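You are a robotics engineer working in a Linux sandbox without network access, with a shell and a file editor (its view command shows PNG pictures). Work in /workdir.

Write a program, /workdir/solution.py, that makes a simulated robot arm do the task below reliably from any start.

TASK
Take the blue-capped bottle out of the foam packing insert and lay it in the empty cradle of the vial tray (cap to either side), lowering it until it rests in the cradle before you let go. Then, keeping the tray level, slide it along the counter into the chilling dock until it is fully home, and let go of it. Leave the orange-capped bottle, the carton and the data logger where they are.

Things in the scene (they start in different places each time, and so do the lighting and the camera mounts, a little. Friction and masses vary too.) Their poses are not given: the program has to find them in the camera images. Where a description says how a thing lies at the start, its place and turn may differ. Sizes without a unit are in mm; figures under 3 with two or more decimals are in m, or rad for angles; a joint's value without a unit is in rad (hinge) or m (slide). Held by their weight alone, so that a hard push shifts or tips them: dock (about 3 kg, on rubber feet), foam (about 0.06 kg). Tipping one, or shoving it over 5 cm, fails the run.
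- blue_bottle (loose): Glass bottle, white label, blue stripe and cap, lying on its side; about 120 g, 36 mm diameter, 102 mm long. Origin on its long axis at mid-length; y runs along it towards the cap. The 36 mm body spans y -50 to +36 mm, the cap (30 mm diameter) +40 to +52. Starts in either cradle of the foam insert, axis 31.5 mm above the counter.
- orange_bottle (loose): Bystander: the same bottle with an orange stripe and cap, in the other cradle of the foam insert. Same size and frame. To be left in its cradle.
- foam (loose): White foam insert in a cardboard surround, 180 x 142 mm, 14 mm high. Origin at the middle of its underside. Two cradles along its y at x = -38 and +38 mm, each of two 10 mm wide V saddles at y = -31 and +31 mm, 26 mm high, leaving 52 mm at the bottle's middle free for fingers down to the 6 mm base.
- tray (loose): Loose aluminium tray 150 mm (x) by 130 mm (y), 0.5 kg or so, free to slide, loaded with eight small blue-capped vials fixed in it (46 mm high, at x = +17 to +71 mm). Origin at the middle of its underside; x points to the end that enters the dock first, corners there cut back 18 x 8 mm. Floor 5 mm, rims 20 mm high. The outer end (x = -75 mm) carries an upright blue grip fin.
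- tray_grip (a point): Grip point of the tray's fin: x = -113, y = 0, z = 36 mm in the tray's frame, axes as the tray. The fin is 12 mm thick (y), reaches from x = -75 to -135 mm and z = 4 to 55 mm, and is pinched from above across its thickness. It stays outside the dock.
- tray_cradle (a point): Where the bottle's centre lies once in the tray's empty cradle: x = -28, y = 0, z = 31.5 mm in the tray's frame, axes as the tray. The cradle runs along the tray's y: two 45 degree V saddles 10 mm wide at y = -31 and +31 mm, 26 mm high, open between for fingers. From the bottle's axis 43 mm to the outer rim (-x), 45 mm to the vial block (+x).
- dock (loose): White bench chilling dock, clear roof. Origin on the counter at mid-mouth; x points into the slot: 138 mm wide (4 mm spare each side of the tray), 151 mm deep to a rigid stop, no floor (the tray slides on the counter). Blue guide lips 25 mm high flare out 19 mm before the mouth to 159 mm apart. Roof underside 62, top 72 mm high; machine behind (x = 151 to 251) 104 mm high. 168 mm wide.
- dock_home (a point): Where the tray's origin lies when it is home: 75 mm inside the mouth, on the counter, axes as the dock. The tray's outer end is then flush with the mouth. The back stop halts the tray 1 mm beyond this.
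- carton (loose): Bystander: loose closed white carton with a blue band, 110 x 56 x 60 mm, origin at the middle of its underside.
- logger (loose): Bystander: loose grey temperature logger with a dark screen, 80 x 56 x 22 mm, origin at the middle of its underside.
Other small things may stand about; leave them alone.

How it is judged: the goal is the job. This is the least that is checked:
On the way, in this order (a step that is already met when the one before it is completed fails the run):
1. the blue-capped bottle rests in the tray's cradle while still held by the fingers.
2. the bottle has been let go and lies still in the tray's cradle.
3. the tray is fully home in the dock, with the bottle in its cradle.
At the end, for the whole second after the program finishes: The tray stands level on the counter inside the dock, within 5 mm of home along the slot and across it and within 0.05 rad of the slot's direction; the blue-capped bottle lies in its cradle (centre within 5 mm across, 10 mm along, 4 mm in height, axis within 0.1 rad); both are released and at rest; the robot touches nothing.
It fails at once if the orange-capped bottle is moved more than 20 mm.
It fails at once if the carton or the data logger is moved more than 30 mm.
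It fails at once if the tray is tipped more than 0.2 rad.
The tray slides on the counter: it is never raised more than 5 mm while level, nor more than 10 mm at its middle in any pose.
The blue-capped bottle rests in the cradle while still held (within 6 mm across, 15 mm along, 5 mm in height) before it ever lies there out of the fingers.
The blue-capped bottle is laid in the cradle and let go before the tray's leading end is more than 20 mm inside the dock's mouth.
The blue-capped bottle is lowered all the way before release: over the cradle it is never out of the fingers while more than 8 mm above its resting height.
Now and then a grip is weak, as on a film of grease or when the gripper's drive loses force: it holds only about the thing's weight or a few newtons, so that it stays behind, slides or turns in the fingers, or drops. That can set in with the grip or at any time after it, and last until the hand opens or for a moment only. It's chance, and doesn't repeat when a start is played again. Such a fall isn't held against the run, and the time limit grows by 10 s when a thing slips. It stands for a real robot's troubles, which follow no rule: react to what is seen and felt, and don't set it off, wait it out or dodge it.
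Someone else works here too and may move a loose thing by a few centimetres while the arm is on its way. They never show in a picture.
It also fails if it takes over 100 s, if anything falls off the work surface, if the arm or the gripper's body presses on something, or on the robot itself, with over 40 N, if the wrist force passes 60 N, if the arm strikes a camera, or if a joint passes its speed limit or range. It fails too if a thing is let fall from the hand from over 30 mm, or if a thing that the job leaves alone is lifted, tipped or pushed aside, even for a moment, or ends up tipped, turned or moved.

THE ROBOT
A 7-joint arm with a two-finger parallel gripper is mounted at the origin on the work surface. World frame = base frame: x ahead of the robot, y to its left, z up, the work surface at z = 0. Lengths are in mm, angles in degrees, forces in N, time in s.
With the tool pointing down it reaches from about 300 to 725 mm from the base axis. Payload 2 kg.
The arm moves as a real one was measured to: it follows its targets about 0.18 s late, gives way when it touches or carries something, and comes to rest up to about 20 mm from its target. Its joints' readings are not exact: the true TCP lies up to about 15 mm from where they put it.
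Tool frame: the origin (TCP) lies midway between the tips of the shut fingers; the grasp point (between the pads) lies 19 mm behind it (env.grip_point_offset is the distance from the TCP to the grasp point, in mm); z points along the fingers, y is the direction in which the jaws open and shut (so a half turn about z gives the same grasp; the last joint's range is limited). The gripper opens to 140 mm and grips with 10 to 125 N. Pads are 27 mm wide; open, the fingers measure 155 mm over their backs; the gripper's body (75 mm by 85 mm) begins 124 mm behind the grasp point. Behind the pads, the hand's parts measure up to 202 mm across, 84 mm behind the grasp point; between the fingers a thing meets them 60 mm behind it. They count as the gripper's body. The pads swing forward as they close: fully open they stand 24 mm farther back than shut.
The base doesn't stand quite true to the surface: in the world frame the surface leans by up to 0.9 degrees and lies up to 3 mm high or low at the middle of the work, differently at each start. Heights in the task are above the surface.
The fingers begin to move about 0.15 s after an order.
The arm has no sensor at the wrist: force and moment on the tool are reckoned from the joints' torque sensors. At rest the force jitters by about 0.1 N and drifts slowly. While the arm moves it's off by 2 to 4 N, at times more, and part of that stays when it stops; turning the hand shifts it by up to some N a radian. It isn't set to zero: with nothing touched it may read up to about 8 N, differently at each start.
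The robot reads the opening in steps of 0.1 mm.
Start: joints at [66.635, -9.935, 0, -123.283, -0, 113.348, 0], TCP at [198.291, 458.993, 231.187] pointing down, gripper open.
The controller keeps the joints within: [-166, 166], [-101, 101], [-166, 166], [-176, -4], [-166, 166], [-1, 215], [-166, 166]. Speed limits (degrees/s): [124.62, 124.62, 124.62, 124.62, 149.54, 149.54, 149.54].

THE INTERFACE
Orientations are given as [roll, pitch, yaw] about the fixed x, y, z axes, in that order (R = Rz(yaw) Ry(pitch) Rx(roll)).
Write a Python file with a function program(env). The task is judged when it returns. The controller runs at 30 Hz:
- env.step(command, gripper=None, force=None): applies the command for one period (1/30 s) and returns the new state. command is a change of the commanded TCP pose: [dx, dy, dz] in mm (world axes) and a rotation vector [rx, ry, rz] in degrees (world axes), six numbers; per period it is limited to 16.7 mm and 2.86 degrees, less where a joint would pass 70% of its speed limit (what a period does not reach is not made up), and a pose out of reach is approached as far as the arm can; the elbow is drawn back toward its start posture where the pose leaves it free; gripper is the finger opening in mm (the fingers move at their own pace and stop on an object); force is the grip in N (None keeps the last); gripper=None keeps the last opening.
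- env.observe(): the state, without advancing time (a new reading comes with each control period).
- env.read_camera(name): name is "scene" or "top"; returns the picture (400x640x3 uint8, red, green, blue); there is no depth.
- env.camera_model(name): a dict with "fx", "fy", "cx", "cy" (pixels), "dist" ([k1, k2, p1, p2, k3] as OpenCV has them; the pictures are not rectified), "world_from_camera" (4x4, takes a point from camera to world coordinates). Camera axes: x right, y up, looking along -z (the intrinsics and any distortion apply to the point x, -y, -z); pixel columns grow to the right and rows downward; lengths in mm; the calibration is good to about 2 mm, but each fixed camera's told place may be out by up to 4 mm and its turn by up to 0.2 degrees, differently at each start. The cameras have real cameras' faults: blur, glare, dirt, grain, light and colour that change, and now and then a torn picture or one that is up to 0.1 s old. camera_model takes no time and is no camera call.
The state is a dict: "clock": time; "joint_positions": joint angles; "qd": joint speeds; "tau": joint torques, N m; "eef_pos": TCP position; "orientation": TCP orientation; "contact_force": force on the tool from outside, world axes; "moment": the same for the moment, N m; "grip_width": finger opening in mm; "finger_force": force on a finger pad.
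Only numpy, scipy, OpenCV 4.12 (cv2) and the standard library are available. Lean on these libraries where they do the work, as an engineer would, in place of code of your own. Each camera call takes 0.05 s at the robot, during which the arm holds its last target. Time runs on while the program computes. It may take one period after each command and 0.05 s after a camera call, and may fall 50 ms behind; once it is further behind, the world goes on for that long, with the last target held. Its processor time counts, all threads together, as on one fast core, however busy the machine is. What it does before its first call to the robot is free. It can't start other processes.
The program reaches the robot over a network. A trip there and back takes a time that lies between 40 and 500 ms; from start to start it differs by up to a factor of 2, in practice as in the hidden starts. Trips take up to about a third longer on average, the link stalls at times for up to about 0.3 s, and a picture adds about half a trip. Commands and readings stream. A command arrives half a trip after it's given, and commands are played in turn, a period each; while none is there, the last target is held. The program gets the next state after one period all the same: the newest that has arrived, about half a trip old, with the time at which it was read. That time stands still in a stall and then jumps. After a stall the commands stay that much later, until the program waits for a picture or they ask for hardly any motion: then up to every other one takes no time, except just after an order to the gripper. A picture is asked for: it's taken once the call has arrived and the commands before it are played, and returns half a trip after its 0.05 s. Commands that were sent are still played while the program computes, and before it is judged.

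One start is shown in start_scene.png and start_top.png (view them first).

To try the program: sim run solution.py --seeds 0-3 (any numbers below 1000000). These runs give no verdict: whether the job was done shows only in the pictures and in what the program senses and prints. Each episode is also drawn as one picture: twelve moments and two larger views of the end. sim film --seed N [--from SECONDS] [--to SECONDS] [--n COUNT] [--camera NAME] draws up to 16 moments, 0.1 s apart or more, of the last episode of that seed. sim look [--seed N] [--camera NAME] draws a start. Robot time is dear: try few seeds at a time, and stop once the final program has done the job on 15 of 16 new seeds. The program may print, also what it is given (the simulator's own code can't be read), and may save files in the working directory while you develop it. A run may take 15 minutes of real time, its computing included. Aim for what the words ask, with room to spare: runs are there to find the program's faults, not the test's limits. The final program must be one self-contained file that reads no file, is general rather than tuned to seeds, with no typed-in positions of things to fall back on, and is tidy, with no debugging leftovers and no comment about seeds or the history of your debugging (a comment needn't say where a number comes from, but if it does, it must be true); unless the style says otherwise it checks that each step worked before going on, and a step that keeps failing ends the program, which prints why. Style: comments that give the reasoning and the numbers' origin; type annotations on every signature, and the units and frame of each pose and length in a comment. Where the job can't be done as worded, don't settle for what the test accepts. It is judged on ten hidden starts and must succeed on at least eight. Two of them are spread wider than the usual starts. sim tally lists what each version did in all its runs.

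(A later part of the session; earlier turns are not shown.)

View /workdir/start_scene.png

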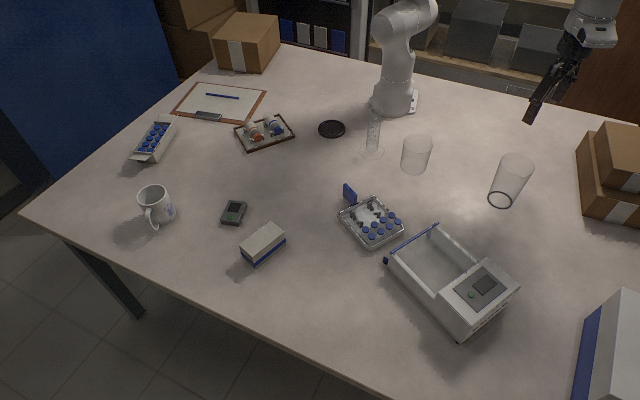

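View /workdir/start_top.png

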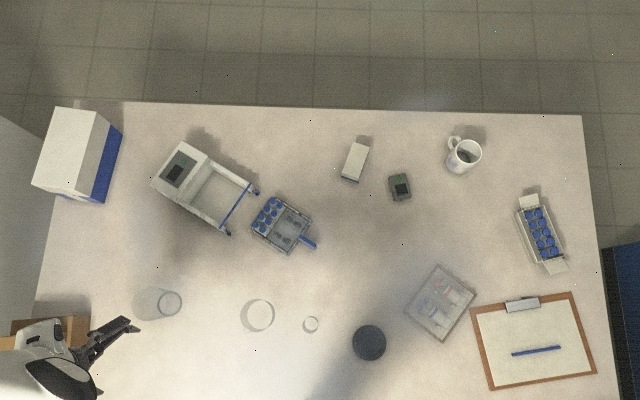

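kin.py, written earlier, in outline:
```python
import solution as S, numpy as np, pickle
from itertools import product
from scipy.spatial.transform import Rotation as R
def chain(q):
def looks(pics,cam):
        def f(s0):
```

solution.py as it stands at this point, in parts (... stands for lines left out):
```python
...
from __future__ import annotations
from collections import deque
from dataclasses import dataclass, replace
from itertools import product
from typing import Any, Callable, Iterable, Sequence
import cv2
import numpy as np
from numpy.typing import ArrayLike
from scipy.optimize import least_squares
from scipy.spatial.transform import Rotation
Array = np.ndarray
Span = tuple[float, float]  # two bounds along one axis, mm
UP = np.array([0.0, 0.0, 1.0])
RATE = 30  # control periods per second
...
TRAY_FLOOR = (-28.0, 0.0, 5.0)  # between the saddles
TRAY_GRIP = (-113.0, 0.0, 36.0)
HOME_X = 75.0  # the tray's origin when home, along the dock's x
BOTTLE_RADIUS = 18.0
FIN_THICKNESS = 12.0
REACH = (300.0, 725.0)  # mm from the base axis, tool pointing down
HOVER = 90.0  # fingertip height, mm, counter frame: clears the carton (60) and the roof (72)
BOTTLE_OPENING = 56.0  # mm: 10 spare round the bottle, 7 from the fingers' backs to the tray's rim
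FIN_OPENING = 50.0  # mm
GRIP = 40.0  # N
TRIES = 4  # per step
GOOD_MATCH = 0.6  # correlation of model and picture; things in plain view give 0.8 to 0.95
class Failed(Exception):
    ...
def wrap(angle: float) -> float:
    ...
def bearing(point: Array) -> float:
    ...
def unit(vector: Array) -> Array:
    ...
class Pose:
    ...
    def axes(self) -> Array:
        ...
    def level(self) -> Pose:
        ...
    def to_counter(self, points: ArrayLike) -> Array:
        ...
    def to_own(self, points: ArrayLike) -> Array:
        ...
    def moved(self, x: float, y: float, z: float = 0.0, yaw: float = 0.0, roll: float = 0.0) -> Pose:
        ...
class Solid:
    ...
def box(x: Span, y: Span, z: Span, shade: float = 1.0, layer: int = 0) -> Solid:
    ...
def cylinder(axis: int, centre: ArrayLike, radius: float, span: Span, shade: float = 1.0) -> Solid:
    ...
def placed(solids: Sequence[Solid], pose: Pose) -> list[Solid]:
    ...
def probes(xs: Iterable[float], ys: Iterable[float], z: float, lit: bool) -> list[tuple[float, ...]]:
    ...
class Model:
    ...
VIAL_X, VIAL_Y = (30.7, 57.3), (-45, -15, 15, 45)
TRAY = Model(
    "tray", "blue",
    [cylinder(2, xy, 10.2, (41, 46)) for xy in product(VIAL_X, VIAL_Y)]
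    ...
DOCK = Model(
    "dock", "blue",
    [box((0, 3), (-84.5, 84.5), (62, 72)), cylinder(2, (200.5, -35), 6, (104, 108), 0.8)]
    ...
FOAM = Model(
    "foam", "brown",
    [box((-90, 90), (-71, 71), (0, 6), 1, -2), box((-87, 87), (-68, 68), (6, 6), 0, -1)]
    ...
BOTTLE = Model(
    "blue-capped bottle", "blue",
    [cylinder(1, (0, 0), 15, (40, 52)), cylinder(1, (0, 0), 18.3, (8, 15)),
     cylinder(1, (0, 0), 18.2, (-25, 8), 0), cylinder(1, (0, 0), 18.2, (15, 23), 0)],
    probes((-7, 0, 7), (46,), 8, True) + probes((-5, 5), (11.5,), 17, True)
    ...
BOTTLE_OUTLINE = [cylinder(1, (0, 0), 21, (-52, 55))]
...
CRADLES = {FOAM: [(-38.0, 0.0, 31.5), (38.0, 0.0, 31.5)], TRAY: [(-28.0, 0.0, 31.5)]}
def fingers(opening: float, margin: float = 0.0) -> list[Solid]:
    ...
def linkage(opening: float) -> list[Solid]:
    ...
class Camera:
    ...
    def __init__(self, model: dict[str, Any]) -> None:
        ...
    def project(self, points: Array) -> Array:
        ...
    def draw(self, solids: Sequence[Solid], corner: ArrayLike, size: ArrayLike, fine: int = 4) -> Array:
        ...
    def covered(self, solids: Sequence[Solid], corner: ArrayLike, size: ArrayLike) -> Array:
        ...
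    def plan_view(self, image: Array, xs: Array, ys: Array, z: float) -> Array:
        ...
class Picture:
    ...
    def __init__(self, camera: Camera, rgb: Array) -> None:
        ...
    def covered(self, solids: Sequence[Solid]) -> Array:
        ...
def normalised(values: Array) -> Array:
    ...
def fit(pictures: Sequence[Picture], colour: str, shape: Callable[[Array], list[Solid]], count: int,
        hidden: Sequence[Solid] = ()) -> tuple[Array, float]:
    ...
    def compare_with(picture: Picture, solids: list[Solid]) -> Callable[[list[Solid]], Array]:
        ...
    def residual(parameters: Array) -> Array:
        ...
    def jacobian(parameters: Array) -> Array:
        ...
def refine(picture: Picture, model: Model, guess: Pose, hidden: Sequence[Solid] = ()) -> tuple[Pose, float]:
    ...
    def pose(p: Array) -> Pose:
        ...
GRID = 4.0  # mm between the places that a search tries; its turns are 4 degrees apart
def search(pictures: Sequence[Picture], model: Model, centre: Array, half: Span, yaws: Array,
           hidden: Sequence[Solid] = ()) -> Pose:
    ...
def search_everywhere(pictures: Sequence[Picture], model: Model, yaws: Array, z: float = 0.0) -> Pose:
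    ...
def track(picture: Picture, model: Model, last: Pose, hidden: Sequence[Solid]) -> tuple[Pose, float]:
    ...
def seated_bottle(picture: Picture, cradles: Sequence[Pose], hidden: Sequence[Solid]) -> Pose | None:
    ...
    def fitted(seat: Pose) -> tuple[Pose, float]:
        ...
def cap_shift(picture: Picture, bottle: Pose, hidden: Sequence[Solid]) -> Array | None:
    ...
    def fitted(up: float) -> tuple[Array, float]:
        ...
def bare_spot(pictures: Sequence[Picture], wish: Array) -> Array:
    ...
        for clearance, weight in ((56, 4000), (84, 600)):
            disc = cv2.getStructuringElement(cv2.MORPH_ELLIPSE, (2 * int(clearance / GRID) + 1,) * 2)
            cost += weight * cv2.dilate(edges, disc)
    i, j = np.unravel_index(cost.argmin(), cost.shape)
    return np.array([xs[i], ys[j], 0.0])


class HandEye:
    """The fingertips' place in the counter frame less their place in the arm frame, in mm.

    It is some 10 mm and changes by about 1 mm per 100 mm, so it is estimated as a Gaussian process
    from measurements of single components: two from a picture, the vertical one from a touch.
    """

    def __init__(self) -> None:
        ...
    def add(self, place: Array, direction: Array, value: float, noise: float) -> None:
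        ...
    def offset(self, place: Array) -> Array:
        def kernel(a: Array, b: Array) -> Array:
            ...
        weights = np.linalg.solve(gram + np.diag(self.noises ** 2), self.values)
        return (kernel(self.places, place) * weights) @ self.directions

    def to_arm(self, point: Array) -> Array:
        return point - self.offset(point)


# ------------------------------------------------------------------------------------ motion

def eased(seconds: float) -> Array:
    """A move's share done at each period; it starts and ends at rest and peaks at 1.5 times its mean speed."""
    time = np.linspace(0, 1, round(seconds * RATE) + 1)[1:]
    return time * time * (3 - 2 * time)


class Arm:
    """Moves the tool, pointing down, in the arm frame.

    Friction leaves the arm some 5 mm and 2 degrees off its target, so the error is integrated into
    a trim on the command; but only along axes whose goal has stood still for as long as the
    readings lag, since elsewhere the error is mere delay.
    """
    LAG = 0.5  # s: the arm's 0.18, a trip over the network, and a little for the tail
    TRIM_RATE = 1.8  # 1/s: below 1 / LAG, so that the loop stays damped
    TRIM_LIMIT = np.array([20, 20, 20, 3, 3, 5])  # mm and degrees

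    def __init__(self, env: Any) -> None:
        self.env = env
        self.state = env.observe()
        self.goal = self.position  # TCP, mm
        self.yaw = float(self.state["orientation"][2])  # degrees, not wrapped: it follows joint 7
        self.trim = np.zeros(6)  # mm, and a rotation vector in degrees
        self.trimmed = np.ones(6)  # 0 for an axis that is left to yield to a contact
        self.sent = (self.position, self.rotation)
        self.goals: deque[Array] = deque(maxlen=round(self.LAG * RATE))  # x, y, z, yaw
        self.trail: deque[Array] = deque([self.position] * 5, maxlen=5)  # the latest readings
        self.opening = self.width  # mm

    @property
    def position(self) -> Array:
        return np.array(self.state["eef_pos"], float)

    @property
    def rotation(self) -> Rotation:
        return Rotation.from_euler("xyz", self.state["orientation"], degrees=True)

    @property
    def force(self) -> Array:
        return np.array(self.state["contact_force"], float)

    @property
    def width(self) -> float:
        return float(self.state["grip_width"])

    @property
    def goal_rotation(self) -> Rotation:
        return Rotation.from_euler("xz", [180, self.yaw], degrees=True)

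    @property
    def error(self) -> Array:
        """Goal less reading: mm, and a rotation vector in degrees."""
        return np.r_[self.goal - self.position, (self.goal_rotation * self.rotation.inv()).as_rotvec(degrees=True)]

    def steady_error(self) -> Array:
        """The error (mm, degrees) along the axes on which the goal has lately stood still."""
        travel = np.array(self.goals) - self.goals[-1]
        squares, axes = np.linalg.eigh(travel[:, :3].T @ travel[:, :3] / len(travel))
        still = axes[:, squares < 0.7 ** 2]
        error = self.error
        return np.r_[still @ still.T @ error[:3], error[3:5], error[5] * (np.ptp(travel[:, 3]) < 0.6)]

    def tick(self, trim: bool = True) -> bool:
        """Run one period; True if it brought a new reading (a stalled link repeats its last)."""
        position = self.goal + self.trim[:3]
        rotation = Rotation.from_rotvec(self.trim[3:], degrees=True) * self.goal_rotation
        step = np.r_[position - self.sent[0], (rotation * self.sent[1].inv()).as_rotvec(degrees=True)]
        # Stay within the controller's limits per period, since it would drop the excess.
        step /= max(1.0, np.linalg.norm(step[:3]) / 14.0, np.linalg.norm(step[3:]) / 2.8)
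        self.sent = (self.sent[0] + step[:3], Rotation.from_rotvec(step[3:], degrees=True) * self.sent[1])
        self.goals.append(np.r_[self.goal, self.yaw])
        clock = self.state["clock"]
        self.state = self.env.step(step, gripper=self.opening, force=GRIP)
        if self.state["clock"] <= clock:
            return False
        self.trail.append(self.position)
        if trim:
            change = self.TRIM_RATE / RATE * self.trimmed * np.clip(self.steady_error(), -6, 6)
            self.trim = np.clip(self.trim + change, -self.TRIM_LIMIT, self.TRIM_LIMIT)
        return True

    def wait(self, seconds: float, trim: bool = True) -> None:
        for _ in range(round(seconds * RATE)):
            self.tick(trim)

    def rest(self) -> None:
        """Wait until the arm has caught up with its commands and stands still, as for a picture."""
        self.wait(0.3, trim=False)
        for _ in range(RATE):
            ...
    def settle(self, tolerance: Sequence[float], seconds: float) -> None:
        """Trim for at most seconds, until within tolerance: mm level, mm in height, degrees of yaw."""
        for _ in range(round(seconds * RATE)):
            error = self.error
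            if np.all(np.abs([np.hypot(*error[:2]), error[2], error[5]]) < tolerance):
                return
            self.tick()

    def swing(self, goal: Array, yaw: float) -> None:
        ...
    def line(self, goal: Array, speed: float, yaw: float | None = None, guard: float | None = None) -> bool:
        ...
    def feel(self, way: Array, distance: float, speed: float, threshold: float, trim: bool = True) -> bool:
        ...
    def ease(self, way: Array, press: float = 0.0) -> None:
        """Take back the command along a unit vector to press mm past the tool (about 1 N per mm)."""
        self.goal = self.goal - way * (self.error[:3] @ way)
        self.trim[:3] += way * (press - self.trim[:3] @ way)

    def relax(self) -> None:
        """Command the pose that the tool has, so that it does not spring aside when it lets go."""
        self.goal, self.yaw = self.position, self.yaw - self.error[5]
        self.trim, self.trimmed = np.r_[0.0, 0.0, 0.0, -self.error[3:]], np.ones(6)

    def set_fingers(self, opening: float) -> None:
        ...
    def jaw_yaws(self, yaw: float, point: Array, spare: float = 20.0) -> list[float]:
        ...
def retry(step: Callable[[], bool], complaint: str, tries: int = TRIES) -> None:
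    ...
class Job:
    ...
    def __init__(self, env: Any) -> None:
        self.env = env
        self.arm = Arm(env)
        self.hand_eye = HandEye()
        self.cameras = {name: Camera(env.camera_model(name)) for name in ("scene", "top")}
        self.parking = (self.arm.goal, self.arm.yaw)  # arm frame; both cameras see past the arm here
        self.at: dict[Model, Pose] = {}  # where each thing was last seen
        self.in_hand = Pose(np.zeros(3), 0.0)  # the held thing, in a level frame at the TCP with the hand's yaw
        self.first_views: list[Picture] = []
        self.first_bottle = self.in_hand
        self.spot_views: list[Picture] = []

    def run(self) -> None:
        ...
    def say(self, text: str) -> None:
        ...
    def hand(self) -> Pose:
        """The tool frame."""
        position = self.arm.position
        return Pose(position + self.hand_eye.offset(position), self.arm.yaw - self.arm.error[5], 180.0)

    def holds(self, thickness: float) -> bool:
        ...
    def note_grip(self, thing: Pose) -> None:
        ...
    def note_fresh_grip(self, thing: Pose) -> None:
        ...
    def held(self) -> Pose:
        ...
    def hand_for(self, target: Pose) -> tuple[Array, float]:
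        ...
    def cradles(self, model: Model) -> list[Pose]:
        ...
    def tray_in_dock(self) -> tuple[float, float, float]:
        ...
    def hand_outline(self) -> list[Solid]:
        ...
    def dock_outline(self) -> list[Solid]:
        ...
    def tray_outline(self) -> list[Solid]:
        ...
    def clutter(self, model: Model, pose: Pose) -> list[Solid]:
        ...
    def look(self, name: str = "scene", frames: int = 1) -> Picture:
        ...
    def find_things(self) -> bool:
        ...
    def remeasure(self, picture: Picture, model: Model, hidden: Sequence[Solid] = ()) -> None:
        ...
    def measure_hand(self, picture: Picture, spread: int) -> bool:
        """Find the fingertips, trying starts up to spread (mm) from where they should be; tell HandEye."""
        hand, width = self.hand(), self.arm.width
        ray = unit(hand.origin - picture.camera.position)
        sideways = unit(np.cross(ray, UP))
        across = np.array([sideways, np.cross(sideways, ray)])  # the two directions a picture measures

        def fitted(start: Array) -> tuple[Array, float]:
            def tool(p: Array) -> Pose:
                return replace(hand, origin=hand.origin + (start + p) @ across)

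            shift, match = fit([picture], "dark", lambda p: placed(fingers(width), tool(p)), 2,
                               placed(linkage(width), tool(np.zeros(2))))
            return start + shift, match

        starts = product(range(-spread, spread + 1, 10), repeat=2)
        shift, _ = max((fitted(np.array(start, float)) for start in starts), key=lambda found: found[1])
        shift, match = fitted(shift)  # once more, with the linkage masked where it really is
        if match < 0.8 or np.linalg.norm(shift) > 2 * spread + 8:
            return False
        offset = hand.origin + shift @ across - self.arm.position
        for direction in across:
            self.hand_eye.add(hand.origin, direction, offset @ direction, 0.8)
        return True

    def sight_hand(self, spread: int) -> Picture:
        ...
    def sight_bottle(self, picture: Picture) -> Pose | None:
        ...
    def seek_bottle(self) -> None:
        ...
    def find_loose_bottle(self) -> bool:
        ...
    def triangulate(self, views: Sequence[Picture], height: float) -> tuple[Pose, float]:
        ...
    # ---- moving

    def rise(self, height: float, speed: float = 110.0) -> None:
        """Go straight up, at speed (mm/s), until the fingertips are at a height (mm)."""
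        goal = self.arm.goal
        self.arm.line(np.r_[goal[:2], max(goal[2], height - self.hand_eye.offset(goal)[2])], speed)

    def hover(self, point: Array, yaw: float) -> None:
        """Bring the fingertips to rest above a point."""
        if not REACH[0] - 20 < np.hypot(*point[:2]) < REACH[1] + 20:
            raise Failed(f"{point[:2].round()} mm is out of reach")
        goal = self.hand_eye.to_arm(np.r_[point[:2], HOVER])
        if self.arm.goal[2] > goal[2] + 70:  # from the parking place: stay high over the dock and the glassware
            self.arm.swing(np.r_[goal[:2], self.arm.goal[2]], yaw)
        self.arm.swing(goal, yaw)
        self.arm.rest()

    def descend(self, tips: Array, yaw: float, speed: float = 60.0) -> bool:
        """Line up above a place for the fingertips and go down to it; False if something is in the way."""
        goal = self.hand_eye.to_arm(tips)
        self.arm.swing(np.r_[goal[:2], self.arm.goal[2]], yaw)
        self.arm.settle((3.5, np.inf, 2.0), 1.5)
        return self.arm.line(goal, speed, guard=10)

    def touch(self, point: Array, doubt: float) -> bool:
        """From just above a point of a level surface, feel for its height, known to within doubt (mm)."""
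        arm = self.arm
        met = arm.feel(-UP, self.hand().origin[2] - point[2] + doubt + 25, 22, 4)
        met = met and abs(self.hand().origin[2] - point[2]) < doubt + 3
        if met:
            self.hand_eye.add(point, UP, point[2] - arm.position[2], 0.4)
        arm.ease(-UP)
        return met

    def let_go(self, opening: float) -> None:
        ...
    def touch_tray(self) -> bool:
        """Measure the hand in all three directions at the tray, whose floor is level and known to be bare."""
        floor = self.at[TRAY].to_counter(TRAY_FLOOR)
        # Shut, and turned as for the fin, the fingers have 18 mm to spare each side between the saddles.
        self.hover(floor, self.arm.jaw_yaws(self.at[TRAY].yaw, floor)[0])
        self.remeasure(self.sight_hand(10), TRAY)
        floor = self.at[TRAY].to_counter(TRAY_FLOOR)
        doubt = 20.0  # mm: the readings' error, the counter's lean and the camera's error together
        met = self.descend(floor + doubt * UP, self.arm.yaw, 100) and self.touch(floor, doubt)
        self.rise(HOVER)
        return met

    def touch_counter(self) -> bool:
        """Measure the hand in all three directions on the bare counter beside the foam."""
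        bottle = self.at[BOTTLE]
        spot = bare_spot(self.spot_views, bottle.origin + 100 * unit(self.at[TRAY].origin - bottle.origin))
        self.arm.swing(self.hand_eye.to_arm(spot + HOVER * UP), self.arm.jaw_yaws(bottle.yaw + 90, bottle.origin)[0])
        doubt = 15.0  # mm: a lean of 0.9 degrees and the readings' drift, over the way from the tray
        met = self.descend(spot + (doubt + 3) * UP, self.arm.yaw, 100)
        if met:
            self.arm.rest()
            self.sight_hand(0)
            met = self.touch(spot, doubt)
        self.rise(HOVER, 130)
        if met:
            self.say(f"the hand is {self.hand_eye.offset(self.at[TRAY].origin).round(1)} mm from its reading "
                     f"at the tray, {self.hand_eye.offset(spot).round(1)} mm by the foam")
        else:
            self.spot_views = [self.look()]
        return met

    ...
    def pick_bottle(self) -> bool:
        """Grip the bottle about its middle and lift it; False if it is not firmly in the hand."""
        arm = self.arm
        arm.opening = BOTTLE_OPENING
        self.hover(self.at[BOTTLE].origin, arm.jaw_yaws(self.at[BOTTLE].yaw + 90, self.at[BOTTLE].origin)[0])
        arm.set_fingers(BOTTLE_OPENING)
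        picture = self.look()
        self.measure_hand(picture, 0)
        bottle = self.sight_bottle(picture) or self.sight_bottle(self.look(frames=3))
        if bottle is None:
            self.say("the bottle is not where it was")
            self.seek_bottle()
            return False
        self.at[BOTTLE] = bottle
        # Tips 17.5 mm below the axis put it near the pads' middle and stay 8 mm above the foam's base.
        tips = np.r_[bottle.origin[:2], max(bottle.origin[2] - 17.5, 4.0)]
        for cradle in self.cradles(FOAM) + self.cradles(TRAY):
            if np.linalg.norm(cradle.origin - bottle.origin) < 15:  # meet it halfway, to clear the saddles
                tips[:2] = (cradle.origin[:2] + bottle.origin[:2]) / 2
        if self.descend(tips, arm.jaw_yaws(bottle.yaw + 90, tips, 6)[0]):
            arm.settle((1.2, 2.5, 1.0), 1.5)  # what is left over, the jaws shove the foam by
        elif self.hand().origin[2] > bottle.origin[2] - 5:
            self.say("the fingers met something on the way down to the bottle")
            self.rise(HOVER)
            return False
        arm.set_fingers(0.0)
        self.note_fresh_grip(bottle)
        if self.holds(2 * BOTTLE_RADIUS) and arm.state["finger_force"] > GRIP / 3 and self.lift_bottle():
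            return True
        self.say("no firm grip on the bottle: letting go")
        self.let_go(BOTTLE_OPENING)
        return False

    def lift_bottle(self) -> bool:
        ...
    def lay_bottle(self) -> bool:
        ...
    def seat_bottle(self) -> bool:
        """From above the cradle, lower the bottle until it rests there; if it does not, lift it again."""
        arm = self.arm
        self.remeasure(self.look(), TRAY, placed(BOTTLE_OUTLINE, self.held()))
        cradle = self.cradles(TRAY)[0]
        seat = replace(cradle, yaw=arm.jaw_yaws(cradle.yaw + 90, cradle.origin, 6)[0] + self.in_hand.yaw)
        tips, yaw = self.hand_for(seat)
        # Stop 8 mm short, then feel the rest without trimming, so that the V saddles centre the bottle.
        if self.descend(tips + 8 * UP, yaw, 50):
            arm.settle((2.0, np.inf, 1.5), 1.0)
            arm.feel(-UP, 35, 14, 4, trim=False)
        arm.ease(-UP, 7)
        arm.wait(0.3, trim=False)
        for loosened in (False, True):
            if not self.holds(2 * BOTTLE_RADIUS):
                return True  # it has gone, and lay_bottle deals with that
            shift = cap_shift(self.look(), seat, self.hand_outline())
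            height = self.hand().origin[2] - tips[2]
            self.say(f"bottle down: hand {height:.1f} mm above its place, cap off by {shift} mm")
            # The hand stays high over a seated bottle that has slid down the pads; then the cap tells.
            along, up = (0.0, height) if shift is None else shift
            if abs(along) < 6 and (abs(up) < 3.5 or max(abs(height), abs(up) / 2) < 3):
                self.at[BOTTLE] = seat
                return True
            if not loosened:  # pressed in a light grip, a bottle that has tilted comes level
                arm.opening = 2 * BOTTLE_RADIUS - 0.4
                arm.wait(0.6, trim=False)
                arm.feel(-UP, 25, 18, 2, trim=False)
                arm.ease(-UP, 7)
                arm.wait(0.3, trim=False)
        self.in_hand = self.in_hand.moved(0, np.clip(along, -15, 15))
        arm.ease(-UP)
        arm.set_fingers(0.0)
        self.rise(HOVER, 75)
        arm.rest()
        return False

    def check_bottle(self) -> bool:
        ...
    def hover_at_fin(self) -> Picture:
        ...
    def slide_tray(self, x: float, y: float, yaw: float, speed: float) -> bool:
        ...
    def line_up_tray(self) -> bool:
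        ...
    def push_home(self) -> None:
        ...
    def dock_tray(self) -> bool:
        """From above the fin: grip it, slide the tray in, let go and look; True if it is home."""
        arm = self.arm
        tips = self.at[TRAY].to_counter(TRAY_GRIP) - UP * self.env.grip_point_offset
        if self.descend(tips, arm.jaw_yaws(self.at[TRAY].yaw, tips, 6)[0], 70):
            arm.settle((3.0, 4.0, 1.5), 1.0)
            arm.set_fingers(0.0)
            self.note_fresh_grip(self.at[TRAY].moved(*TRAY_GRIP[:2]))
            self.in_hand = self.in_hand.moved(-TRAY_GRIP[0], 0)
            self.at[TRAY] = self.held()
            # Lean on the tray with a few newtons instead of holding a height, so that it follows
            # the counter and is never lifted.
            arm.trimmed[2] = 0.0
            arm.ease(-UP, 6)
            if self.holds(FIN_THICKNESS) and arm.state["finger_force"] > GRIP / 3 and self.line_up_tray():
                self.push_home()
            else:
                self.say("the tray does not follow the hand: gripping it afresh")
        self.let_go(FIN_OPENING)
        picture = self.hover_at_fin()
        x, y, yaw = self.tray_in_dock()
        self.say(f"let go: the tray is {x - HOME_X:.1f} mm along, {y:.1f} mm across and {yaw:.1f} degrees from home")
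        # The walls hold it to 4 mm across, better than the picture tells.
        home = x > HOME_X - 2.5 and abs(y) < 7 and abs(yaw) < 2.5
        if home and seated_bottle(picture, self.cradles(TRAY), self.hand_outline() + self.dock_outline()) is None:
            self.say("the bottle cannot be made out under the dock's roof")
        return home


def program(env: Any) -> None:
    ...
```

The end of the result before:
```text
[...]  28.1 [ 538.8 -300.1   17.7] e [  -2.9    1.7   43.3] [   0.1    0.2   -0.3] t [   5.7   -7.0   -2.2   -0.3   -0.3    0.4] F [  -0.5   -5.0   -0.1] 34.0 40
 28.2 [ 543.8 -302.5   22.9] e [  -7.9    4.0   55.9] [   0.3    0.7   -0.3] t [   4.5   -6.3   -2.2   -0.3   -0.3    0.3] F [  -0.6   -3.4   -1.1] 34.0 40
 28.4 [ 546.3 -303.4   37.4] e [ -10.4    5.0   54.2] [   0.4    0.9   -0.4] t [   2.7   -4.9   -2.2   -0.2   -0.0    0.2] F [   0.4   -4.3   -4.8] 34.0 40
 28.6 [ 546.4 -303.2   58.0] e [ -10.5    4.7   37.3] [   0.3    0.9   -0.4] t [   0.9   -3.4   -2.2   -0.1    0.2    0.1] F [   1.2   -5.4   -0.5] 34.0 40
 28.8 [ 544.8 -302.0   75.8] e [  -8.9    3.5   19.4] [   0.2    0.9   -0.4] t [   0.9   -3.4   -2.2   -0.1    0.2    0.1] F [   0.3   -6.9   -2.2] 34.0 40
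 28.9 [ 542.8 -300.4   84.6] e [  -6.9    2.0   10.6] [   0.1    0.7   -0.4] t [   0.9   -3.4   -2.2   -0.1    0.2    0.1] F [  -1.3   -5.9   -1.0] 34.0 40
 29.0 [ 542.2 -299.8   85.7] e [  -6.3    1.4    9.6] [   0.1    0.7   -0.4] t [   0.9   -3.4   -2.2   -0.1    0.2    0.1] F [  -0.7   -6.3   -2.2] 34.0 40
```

```bash
cd /workdir; cat > idf.py <<'E'
from kin import *
from scipy.optimize import least_squares
def jac(q):
    o,ax,M=chain(q);p=o[-1]+M[:,2]*350.87
    return np.r_[np.cross(ax,p-o).T*np.pi/180,ax.T]   # mm/deg, deg/deg
D=[]
for k in '0123':
    log=pickle.load(open(f'd/run{k}.pkl','rb'))[0]
    t=np.array([l[0]['clock'] for l in log]);q=np.array([l[0]['joint_positions'] for l in log]);x=np.array([l[0]['eef_pos'] for l in log])
    Rm=R.from_euler('xyz',[l[0]['orientation'] for l in log],degrees=True)
    c=np.array([l[1]+l[3][:3] for l in log]);Rc=R.from_rotvec([l[3][3:] for l in log],degrees=True)*R.from_euler('xz',[[180,l[2]] for l in log],degrees=True)
    ct=np.arange(len(t))/30
    rows=[]
    for i in range(30,len(t)-4):
        if x[i,2]<32 or abs(t[i+3]-t[i-20]-23/30)>.03 or abs(t[i+3]-t[i-3]-.2)>.02: continue
        qd=(q[i+3]-q[i-3])/(t[i+3]-t[i-3])
        if np.abs(qd).max()<2: continue
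        rows.append((jac(q[i]),qd,np.array([np.r_[c[i-n]-x[i],(Rc[i-n]*Rm[i].inv()).as_rotvec(degrees=True)] for n in range(0,20)]),(q[i+3]+q[i-3]-2*q[i])*100))
    D.append([np.array(a) for a in zip(*rows)]);print(k,len(rows))
W=np.array([1,1,1,5,5,3.])
def C(J,mode,p):
    if mode==0: return J
    Js=J*np.r_[[.001*180/np.pi]*3,1,1,1][None,:,None]
    K=np.einsum('nij,i,nik->njk',Js,np.r_[[p[0]]*3,[p[1]]*3],Js)+np.diag([40,30,50,25,35,25,10])*p[2]
    return J@np.linalg.inv(K)*57.3
def res(p,mode):
    out=[]
    for r,(J,qd,E,qdd) in enumerate(D):
        n=p[r];i=int(n);e=E[:,i]*(1-n+i)+E[:,i+1]*(n-i)
        pred=np.einsum('nij,nj->ni',C(J,mode,p[28:]),p[4:11]*np.tanh(qd/.7)+p[11:18]*qd*.01+p[18:25]*qdd*.001)+np.r_[0,0,p[25],0,0,0]
        out.append(((e-pred)*W).ravel())
    return np.concatenate(out)
for mode in(0,1):
    p=np.r_[[10.5]*4,[.5]*7,[0]*14,3,0,0,750,15,1]
    r=least_squares(res,p,args=(mode,),loss='soft_l1',x_scale=np.r_[[1]*28,300,10,1]);print(mode,r.cost,(r.fun.reshape(-1,6)/W).std(0),np.median(abs(r.fun.reshape(-1,6)/W),0));print(r.x[:4],'\nf',r.x[4:11],'\nv',r.x[11:18],'\na',r.x[18:25],r.x[25],r.x[28:])
E
OMP_NUM_THREADS=1 python3 idf.py
```

```text
0 427
1 404
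2 283
3 398
Traceback (most recent call last):
  File "/workdir/idf.py", line 35, in <module>
    r=least_squares(res,p,args=(mode,),loss='soft_l1',x_scale=np.r_[[1]*28,300,10,1]);print(mode,r.cost,(r.fun.reshape(-1,6)/W).std(0),np.median(abs(r.fun.reshape(-1,6)/W),0));print(r.x[:4],'\nf',r.x[4:11],'\nv',r.x[11:18],'\na',r.x[18:25],r.x[25],r.x[28:])
  File "/workdir/idf.py", line 29, in res
    n=p[r];i=int(n);e=E[:,i]*(1-n+i)+E[:,i+1]*(n-i)
                      ~^^^^^
IndexError: index 25 is out of bounds for axis 1 with size 20
```

```bash
cd /workdir; sed -i 's/n=p\[r\];i=int(n);e=E\[:,i\]\*(1-n+i)+E\[:,i+1\]\*(n-i)/e=E[:,10]-np.einsum("nij,nj->ni",J,qd)*(p[r]-10)\/30/; s/    return np.concatenate(out)/    return np.concatenate(out+[np.r_[p[11:17]*.1]])/' idf.py; OMP_NUM_THREADS=1 python3 idf.py
```

```text
0 427
1 404
2 283
3 398
0 22737.183743253525 [4.37 8.18 5.23 0.48 0.44 2.92] [2.81 2.53 2.09 0.32 0.29 0.43]
[13.55 12.07 14.2  13.09] 
f [0.11 0.32 0.14 0.24 1.36 0.97 0.92] 
v [ -0.48   2.33  -2.18   3.99 -10.49   4.2    2.38] 
a [6.13 8.92 8.89 7.68 6.84 7.25 3.76] 4.807184666208565 [1038.87  182.77  149.34]
1 20759.156748031477 [3.65 8.05 4.84 0.49 0.41 2.81] [2.05 2.49 1.69 0.36 0.27 0.43]
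[5.46 4.33 6.48 5.07] 
f [0.   0.   0.   0.   0.01 0.   0.  ] 
v [0.15 0.11 0.16 0.11 0.07 0.08 0.03] 
a [0.03 0.04 0.06 0.03 0.02 0.02 0.  ] 4.166348654704556 [ 0.14 -0.    0.01]
```

```bash
cd /workdir; python3 - <<'E'
s=open('idf.py').read()
s=s.replace("out.append(((e-pred)*W).ravel())","w=1/(1+(np.linalg.norm(np.einsum('nij,nj->ni',J,qd)*W,axis=1)/80)**2);out.append(((e-pred)*W*w[:,None]).ravel())")
s=s.replace("np.r_[p[11:17]*.1]","np.r_[p[11:17]*.3,(p[30]-1)*100*np.ones(6)]").replace("(r.fun.reshape(-1,6)/W).std(0)","").replace("r.cost,,","r.cost,")
s=s.replace("np.abs(qd).max()<2:","np.abs(qd).max()<1:").replace("p[18:25]*qdd*.001","p[18:25]*qdd*.001")
open('idf.py','w').write(s)
E
OMP_NUM_THREADS=1 python3 idf.py
python3 - <<'E'
import pickle,numpy as np
np.set_printoptions(suppress=True,linewidth=220,precision=2)
log=pickle.load(open('/workdir/d/run3.pkl','rb'))[0]
for s,g,y,t,gr,f in log[::6]:
    if 20.5<s['clock']<29.4: print(round(s['clock'],1),s['joint_positions'],(g+t[:3]-s['eef_pos']).round(1))
E
```

```text
0 448
1 438
2 296
3 431
0 6058.152891255564 [0.57 0.79 0.64 0.08 0.09 0.17]
[14.26 12.22 14.92 13.09] 
f [0.21 0.22 0.14 0.34 1.45 1.01 1.03] 
v [ -2.04   0.58  -0.13   2.99 -16.89   3.3    1.59] 
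a [ 9.79  7.53  8.89  6.77 13.35  6.33  5.1 ] 4.7272265587160565 [-5325.7   1153.45     1.  ]
1 5800.639802600725 [0.49 0.74 0.53 0.08 0.07 0.17]
[5.28 3.33 5.87 4.17] 
f [0.21 0.17 0.17 0.24 0.97 0.6  0.2 ] 
v [24.01 18.58 32.65 17.24  7.54 13.15  5.54] 
a [ 8.76  5.36 10.55  4.35  9.11  2.93  0.93] 4.663792169750821 [16.63  0.1   1.  ]
20.6 [ -10.35    2.94   -3.26 -130.2     1.63  134.54   41.61] [  24.1 -144.2    2.2]
20.8 [ -12.94    4.93   -3.83 -127.18    1.63  133.51   38.39] [  19.1 -145.4   -0.2]
21.0 [ -17.09    9.87   -5.71 -120.07    1.63  131.     32.6 ] [  9.9 -78.4  -2.5]
21.2 [ -20.77   14.82   -6.79 -113.24    1.63  128.53   28.08] [  6.2 -21.1  -0.8]
21.4 [ -22.41   17.62   -6.89 -109.59    1.63  127.14   26.47] [3.7 1.8 2.6]
21.6 [ -22.43   18.23   -6.68 -108.81    1.63  126.78   26.44] [0.6 0.9 3.8]
21.8 [ -22.43   18.23   -6.5  -108.71    1.63  126.69   26.44] [-0.6 -0.8  3.2]
22.6 [ -23.16   18.23   -5.65 -108.7     1.63  126.68   26.44] [-4.4 -2.7  3.8]
22.9 [ -23.19   18.23   -5.62 -108.7     1.63  126.68   26.44] [-4.4 -3.1  4.6]
23.0 [ -23.49   18.23   -5.47 -108.7     1.63  126.68   26.44] [-4.1 -2.2  5.4]
23.2 [ -23.94   18.23   -5.14 -108.7     1.63  126.68   26.44] [-5.7 -1.1  6.3]
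23.4 [ -24.3    18.23   -4.84 -108.7     1.63  126.68   26.44] [-7.5 -0.3  7.2]
23.6 [ -24.67   18.23   -4.57 -108.7     1.63  126.68   26.44] [-9.3  1.   8.1]
23.9 [ -25.03   18.21   -4.3  -108.7     1.63  126.68   26.44] [-11.1   2.6   8.8]
24.0 [ -25.32   18.08   -4.06 -108.73    1.63  126.68   26.42] [-13.4   4.1   8.3]
24.2 [ -25.59   17.69   -3.81 -109.11    1.63  126.68   26.31] [-13.9   4.2   4.9]
24.4 [ -25.79   17.25   -3.61 -109.62    1.63  126.68   26.2 ] [-13.1   3.2  -6.4]
24.6 [ -25.98   16.87   -3.39 -110.31    1.63  126.68   26.08] [ -9.8   0.5 -20.9]
24.9 [ -26.15   16.86   -3.2  -111.33    1.63  126.99   26.  ] [ -2.4  -4.4 -31.2]
25.0 [ -26.27   17.01   -3.05 -112.66    1.57  128.53   25.99] [  2.9  -8.2 -37.6]
25.2 [ -26.4    18.39   -2.87 -113.92    1.43  131.47   25.99] [  5.2  -9.5 -28.6]
25.4 [ -26.51   20.05   -2.76 -114.36    1.32  133.89   25.99] [  5.8  -9.6 -13.8]
25.6 [ -26.63   21.28   -2.68 -114.42    1.23  135.4    25.99] [ 6.4 -9.1 -2.7]
25.8 [ -26.76   21.7    -2.59 -114.42    1.18  136.03   25.99] [ 7.5 -8.6 -0.2]
26.0 [ -26.87   21.7    -2.51 -114.42    1.17  136.2    25.99] [ 8.5 -8.2 -2.3]
26.2 [ -26.99   21.72   -2.38 -114.41    1.17  136.34   25.99] [ 9.  -8.2 -3.7]
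26.4 [ -27.05   21.91   -2.28 -114.29    1.17  136.42   25.99] [ 9.9 -8.5 -4.9]
26.6 [ -27.13   22.29   -2.17 -113.96    1.17  136.44   25.99] [ 9.9 -8.5 -5. ]
26.8 [ -27.17   22.75   -2.08 -113.55    1.17  136.44   25.99] [ 9.1 -8.4 -4.2]
27.1 [ -27.21   23.26   -2.   -113.1     1.17  136.44   25.99] [ 7.6 -8.  -2.2]
27.2 [ -27.25   23.6    -1.94 -112.8     1.17  136.44   25.99] [ 6.4 -7.6 -0.8]
27.4 [ -27.34   23.75   -1.86 -112.62    1.1   136.46   25.99] [ 5.5 -7.  -0.5]
27.6 [ -27.37   23.77   -1.84 -112.6     1.1   136.46   25.99] [ 5.2 -6.7  1.8]
27.8 [ -27.4    23.77   -1.81 -112.6     1.1   136.46   25.99] [ 4.3 -6.2 16.1]
28.0 [ -27.45   23.77   -1.77 -112.57    1.08  136.46   25.99] [ 3.2 -5.5 37.5]
28.2 [ -27.46   23.62   -1.73 -112.02    1.08  136.38   25.99] [-3.4 -2.3 53.7]
28.4 [ -27.47   22.16   -1.73 -111.25    1.08  134.35   25.99] [-8.3  0.4 49.6]
28.6 [ -27.49   19.97   -1.73 -110.68    1.06  131.6    25.99] [-9.2  1.  28.1]
28.9 [ -27.5    18.2    -1.7  -110.44    1.02  129.41   25.99] [-6.7 -0.9 10.5]
29.0 [ -27.5    17.82   -1.66 -110.44    0.97  128.86   26.04] [-5.4 -2.1  7.3]
```

```bash
cd /workdir; cp solution.py v2.py; cat > p4.py <<'E'
s=open('solution.py').read()
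def rep(a,b,n=1):
    global s
    assert s.count(a)==n,(s.count(a),a); s=s.replace(a,b)
i=s.index('class HandEye');j=s.index('def eased(')
s=s[:i]+'''# ------------------------------------------------------------------------------------ motion

# The arm is a Franka Panda. Its Denavit-Hartenberg table (modified form): a and d in mm, twist in
# degrees. With the TCP 350.9 mm beyond the last frame it reproduces the robot's own readings.
LINKS = ((0, 333, 0), (0, 0, -90), (0, 316, 90), (82.5, 0, 90), (-82.5, 384, -90), (0, 0, 90), (88, 0, 90))
TOOL_LENGTH = 350.9


def kinematics(joints: Array) -> tuple[Array, Array]:
    """For joint angles in degrees: the TCP (mm, arm frame) and its Jacobian (mm and degrees per degree)."""
    turns = Rotation.from_euler("XZ", np.c_[np.array(LINKS)[:, 2], joints], degrees=True).as_matrix()
    frame, origin, origins, axes = np.eye(3), np.zeros(3), [], []
    for (a, d, _), turn in zip(LINKS, turns):
        origin, frame = origin + a * frame[:, 0], frame @ turn
        origin = origin + d * frame[:, 2]
        origins.append(origin)
        axes.append(frame[:, 2])
    tcp = origin + TOOL_LENGTH * frame[:, 2]
    return tcp, np.c_[np.radians(np.cross(axes, tcp - origins)), axes].T


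class HandEye:
    """The fingertips' place in the counter frame less their place in the arm frame, in mm.

    It is linear in a few small unknowns, which a Kalman filter estimates from single components of
    it: two from each picture of the fingertips, the vertical one from each touch.
    """
    # The unknowns' spreads: the joints' offsets (degrees; in trials the wrist's were the largest),
    # the camera's place (mm) and turn (degrees), and the counter's height (mm) and two slopes.
    SPREADS = np.array([0.35, 0.35, 0.35, 0.35, 0.8, 0.6, 0.1, 3, 3, 3, 0.15, 0.15, 0.15, 2, 0.008, 0.008])

    def __init__(self, camera: Camera) -> None:
        self.camera = camera
        self.unknowns = np.zeros(len(self.SPREADS))
        self.covariance = np.diag(self.SPREADS ** 2)

    def effects(self, joints: Array) -> Array:
        """How each unknown displaces the fingertips at these joint angles."""
        tcp, jacobian = kinematics(joints)
        ray = tcp - self.camera.position
        # Taking the counter for z = 0 slides everything along the camera's rays. Its height is
        # reckoned at the middle of the arm's reach.
        lean = np.outer(ray / ray[2], [1, tcp[0] - np.mean(REACH), tcp[1]])
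        return np.c_[jacobian[:3], np.eye(3), np.radians(np.cross(np.eye(3), ray)).T, lean]

    def add(self, joints: Array, direction: Array, value: float, noise: float) -> None:
        """Take in a measurement (mm, with its noise) of the offset along a unit vector."""
        row = direction @ self.effects(joints)
        gain = self.covariance @ row / (row @ self.covariance @ row + noise ** 2)
        self.unknowns = self.unknowns + gain * (value - row @ self.unknowns)
        self.covariance = self.covariance - np.outer(gain, row @ self.covariance)

    def offset(self, joints: Array) -> Array:
        return self.effects(joints) @ self.unknowns


'''+s[j:]
rep('''    Friction leaves the arm some 5 mm and 2 degrees off its target, so the error is integrated into
    a trim on the command; but only along axes whose goal has stood still for as long as the
    readings lag, since elsewhere the error is mere delay.
    """
''','''    Friction holds each joint back by a fixed angle, worth up to 10 mm at the fingertips, so the
    command leads each joint by that much in the direction it is to move. The error that is left is
    integrated into a trim; but only along axes whose goal has stood still for as long as the
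    readings lag, since elsewhere the error is mere delay.
    """
    # Fitted to recorded moves: each joint's dead band (degrees, each way) and the hand's sag (mm).
    DEAD_BAND = np.array([0.2, 0.22, 0.14, 0.33, 1.3, 1.0, 1.0])
    SAG = 4.5
    LEAD_GAIN = 4.0  # a reversal is made up within half a dead band of travel
''')
rep("TRIM_RATE = 1.8  # 1/s: below 1 / LAG","TRIM_RATE = 1.3  # 1/s: well below 1 / LAG")
rep('''        self.sent = (self.position, self.rotation)
''','''        self.lead = np.zeros(7)  # degrees per joint
        self.last_aim = self.aim
        self.sent = (self.position, self.rotation)
''')
rep('''    @property
    def force(self)''','''    @property
    def joints(self) -> Array:
        return np.array(self.state["joint_positions"], float)

    @property
    def force(self)''')
rep('''    def steady_error(''','''    @property
    def aim(self) -> Array:
        """The trimmed goal, laid out like the trim."""
        return np.r_[self.goal, 0, 0, self.yaw] + self.trim

    def joints_at(self, point: Array) -> Array:
        """About the joint angles (degrees) that the arm will have with the TCP at a point (mm)."""
        joints = self.joints
        for _ in range(8):
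            tcp, jacobian = kinematics(joints)
            way = point - tcp
            joints = joints + np.linalg.pinv(jacobian) @ np.r_[way / max(1.0, np.linalg.norm(way) / 150), 0, 0, 0]
        return joints

    def steady_error(''')
rep('''        position = self.goal + self.trim[:3]
        rotation = Rotation.from_rotvec(self.trim[3:], degrees=True) * self.goal_rotation
''','''        jacobian = kinematics(self.joints)[1]
        wanted, self.last_aim = np.linalg.pinv(jacobian) @ (self.aim - self.last_aim), self.aim
        self.lead = np.clip(self.lead + self.LEAD_GAIN * wanted, -self.DEAD_BAND, self.DEAD_BAND)
        extra = self.trim + jacobian @ self.lead
        position = self.goal + extra[:3] + self.SAG * UP
        rotation = Rotation.from_rotvec(extra[3:], degrees=True) * self.goal_rotation
''')
rep('''        for _ in range(round(seconds * RATE)):
            error = self.error
            if np.all(np.abs([np.hypot(*error[:2]), error[2], error[5]]) < tolerance):
                return
''','''        for _ in range(round(seconds * RATE)):
            # Judged where it is heading too, or it would pass for settled on its way through the goal.
            error = self.error
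            errors = (error[:3], error[:3] - 2 * (self.trail[-1] - self.trail[0]))
            if all(np.all(np.abs([np.hypot(*e[:2]), e[2], error[5]]) < tolerance) for e in errors):
                return
''')
rep('''        self.trim[:3] += way * (press - self.trim[:3] @ way)
''','''        self.trim[:3] += way * (press - self.trim[:3] @ way)
        self.last_aim = self.aim  # no motion is meant, so the lead stays as it is
''')
rep('''np.r_[0.0, 0.0, 0.0, -self.error[3:]], np.ones(6)
''','''np.r_[0.0, 0.0, 0.0, -self.error[3:]], np.ones(6)
        self.lead, self.last_aim = np.zeros(7), self.aim
''')
rep('''        self.hand_eye = HandEye()
''','')
rep('''        self.parking = (''','''        self.hand_eye = HandEye(self.cameras["scene"])
        self.parking = (''')
rep('''        position = self.arm.position
        return Pose(position + self.hand_eye.offset(position), self.arm.yaw - self.arm.error[5], 180.0)
''','''        arm = self.arm
        return Pose(arm.position + self.hand_eye.offset(arm.joints), arm.yaw - arm.error[5], 180.0)

    def to_arm(self, point: Array) -> Array:
        """The reading (mm, arm frame) that puts the fingertips at a point."""
        return point - self.hand_eye.offset(self.arm.joints_at(point))
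''')
s=s.replace('self.hand_eye.to_arm(','self.to_arm(')
rep('''            self.hand_eye.add(hand.origin, direction, offset @ direction, 0.8)''',
'''            # 0.5 mm against the bare counter; clutter behind the fingers lowers the match and blurs it.
            self.hand_eye.add(self.arm.joints, direction, offset @ direction, 0.4 + 5 * (1 - match))''')
rep('''self.hand_eye.add(point, UP, point[2] - arm.position[2], 0.4)''','''self.hand_eye.add(arm.joints, UP, point[2] - arm.position[2], 0.4)''')
rep('''max(goal[2], height - self.hand_eye.offset(goal)[2])''','''max(goal[2], height - self.hand_eye.offset(self.arm.joints)[2])''')
rep('''            self.say(f"the hand is {self.hand_eye.offset(self.at[TRAY].origin).round(1)} mm from its reading "
                     f"at the tray, {self.hand_eye.offset(spot).round(1)} mm by the foam")''',
'''            self.say(f"the fingertips are {self.hand_eye.offset(self.arm.joints).round(1)} mm from their reading")''')
rep('''    def hover(self, point: Array, yaw: float) -> None:
        """Bring the fingertips to rest above a point."""''','''    def hover(self, point: Array, yaw: float, height: float = HOVER) -> None:
        """Bring the fingertips to rest at a height (mm) above a point."""''')
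rep('np.r_[point[:2], HOVER]','np.r_[point[:2], height]')
rep('''        self.hover(floor, self.arm.jaw_yaws(self.at[TRAY].yaw, floor)[0])''','''        # From 130 mm they show against the counter beyond the tray's rim.
        self.hover(floor, self.arm.jaw_yaws(self.at[TRAY].yaw, floor)[0], 130.0)''')
rep('arm.ease(-UP, 6)','arm.ease(-UP, 3)')
rep('arm.ease(-UP, 7)','arm.ease(-UP, 6)',2)
open('solution.py','w').write(s)
E
python3 p4.py
cat > offarm.py <<'E'
import solution as S, numpy as np, time, sys
from kin import chain
from scipy.spatial.transform import Rotation as R
np.set_printoptions(precision=1,suppress=True)
def pose(q):
    o,ax,M=chain(q);return o[-1]+M[:,2]*350.9,R.from_matrix(M)
class Env:
    def __init__(s,scale,delay):
        s.q=np.array([-18.,10,-8,-115,1,125,40]);s.qc=s.q.copy();s.qf=s.q.copy();s.p,s.R=pose(s.q);s.t=0;s.d=np.array([.21,.22,.14,.34,1.45,1.01,1.5])*scale;s.buf=[s.st()]*delay
    def st(s):
        p,r=pose(s.q);return dict(clock=s.t,eef_pos=p,orientation=r.as_euler('xyz',degrees=True),joint_positions=s.q.copy(),grip_width=56.,contact_force=np.zeros(3))
    def observe(s): return s.buf[0]
    def step(s,c,**k):
        s.p=s.p+c[:3];s.R=R.from_rotvec(c[3:],degrees=True)*s.R;p,r=pose(s.qc)
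        s.qc+=np.linalg.pinv(S.kinematics(s.qc)[1])@np.r_[s.p-[0,0,4.7]-p,(s.R*r.inv()).as_rotvec(degrees=True)]
        e=s.qc-s.q;s.q+=.2*(e-np.clip(e,-s.d,s.d));s.t+=1/30;s.buf=s.buf[1:]+[s.st()];L.append(s.buf[-1]['eef_pos']);return s.buf[0]
for scale,delay in((1,8),(.7,8),(1.4,8),(1,15)):
  for gain in(0,4):
    S.Arm.LEAD_GAIN=gain;L=[];a=S.Arm(Env(scale,delay));g=np.array([540,-330,90.]);a.swing(g,-70);a.rest();a.wait(.5,False);e0=a.error;t=a.state['clock']
    g=g+[-4,2,0];a.swing(g,-70);a.settle((3.5,np.inf,2),1.5);n=len(L);a.line(g-[0,0,76],60,guard=10);a.settle((1.2,2.5,1),1.5);t=a.state['clock']-t;a.wait(.6,False)
    P=np.array(L[n:]);print(scale,delay,gain,'hover',e0[[0,1,2,5]],'wander',np.hypot(*(P[P[:,2]<55,:2]-g[:2]).T).max().round(1),'end',a.error[[0,1,2,5]],round(t,1),'s')
E
OMP_NUM_THREADS=1 python3 offarm.py
```

```text
1 8 0 hover [ 7.2 -3.1  1.7  0.3] wander 2.1 end [ 1.  -0.1  0.1 -0.1] 2.4 s
1 8 4 hover [ 0.2 -0.   0.4  0.4] wander 0.9 end [ 0.2  0.   0.  -0. ] 2.0 s
0.7 8 0 hover [ 4.8 -2.2  1.2  0.2] wander 1.5 end [ 0.5 -0.1 -0.7 -0. ] 2.1 s
0.7 8 4 hover [-1.5  1.   0.1  0.3] wander 0.9 end [0.6 0.3 1.2 0. ] 2.2 s
1.4 8 0 hover [ 9.  -3.1  1.7  0.5] wander 4.5 end [-0.1 -0.4 -0.4 -0.1] 4.2 s
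1.4 8 4 hover [ 2.9 -1.4  1.   0.5] wander 0.6 end [ 0.1  0.5 -1.3 -0. ] 1.9 s
1 15 0 hover [ 8.  -3.   2.   0.3] wander 4.7 end [ 0.6 -0.5  1.7 -0.1] 4.6 s
1 15 4 hover [-0.  -0.3  0.4  0.4] wander 0.9 end [-0.7 -0.4  0.7 -0.2] 2.5 s
```

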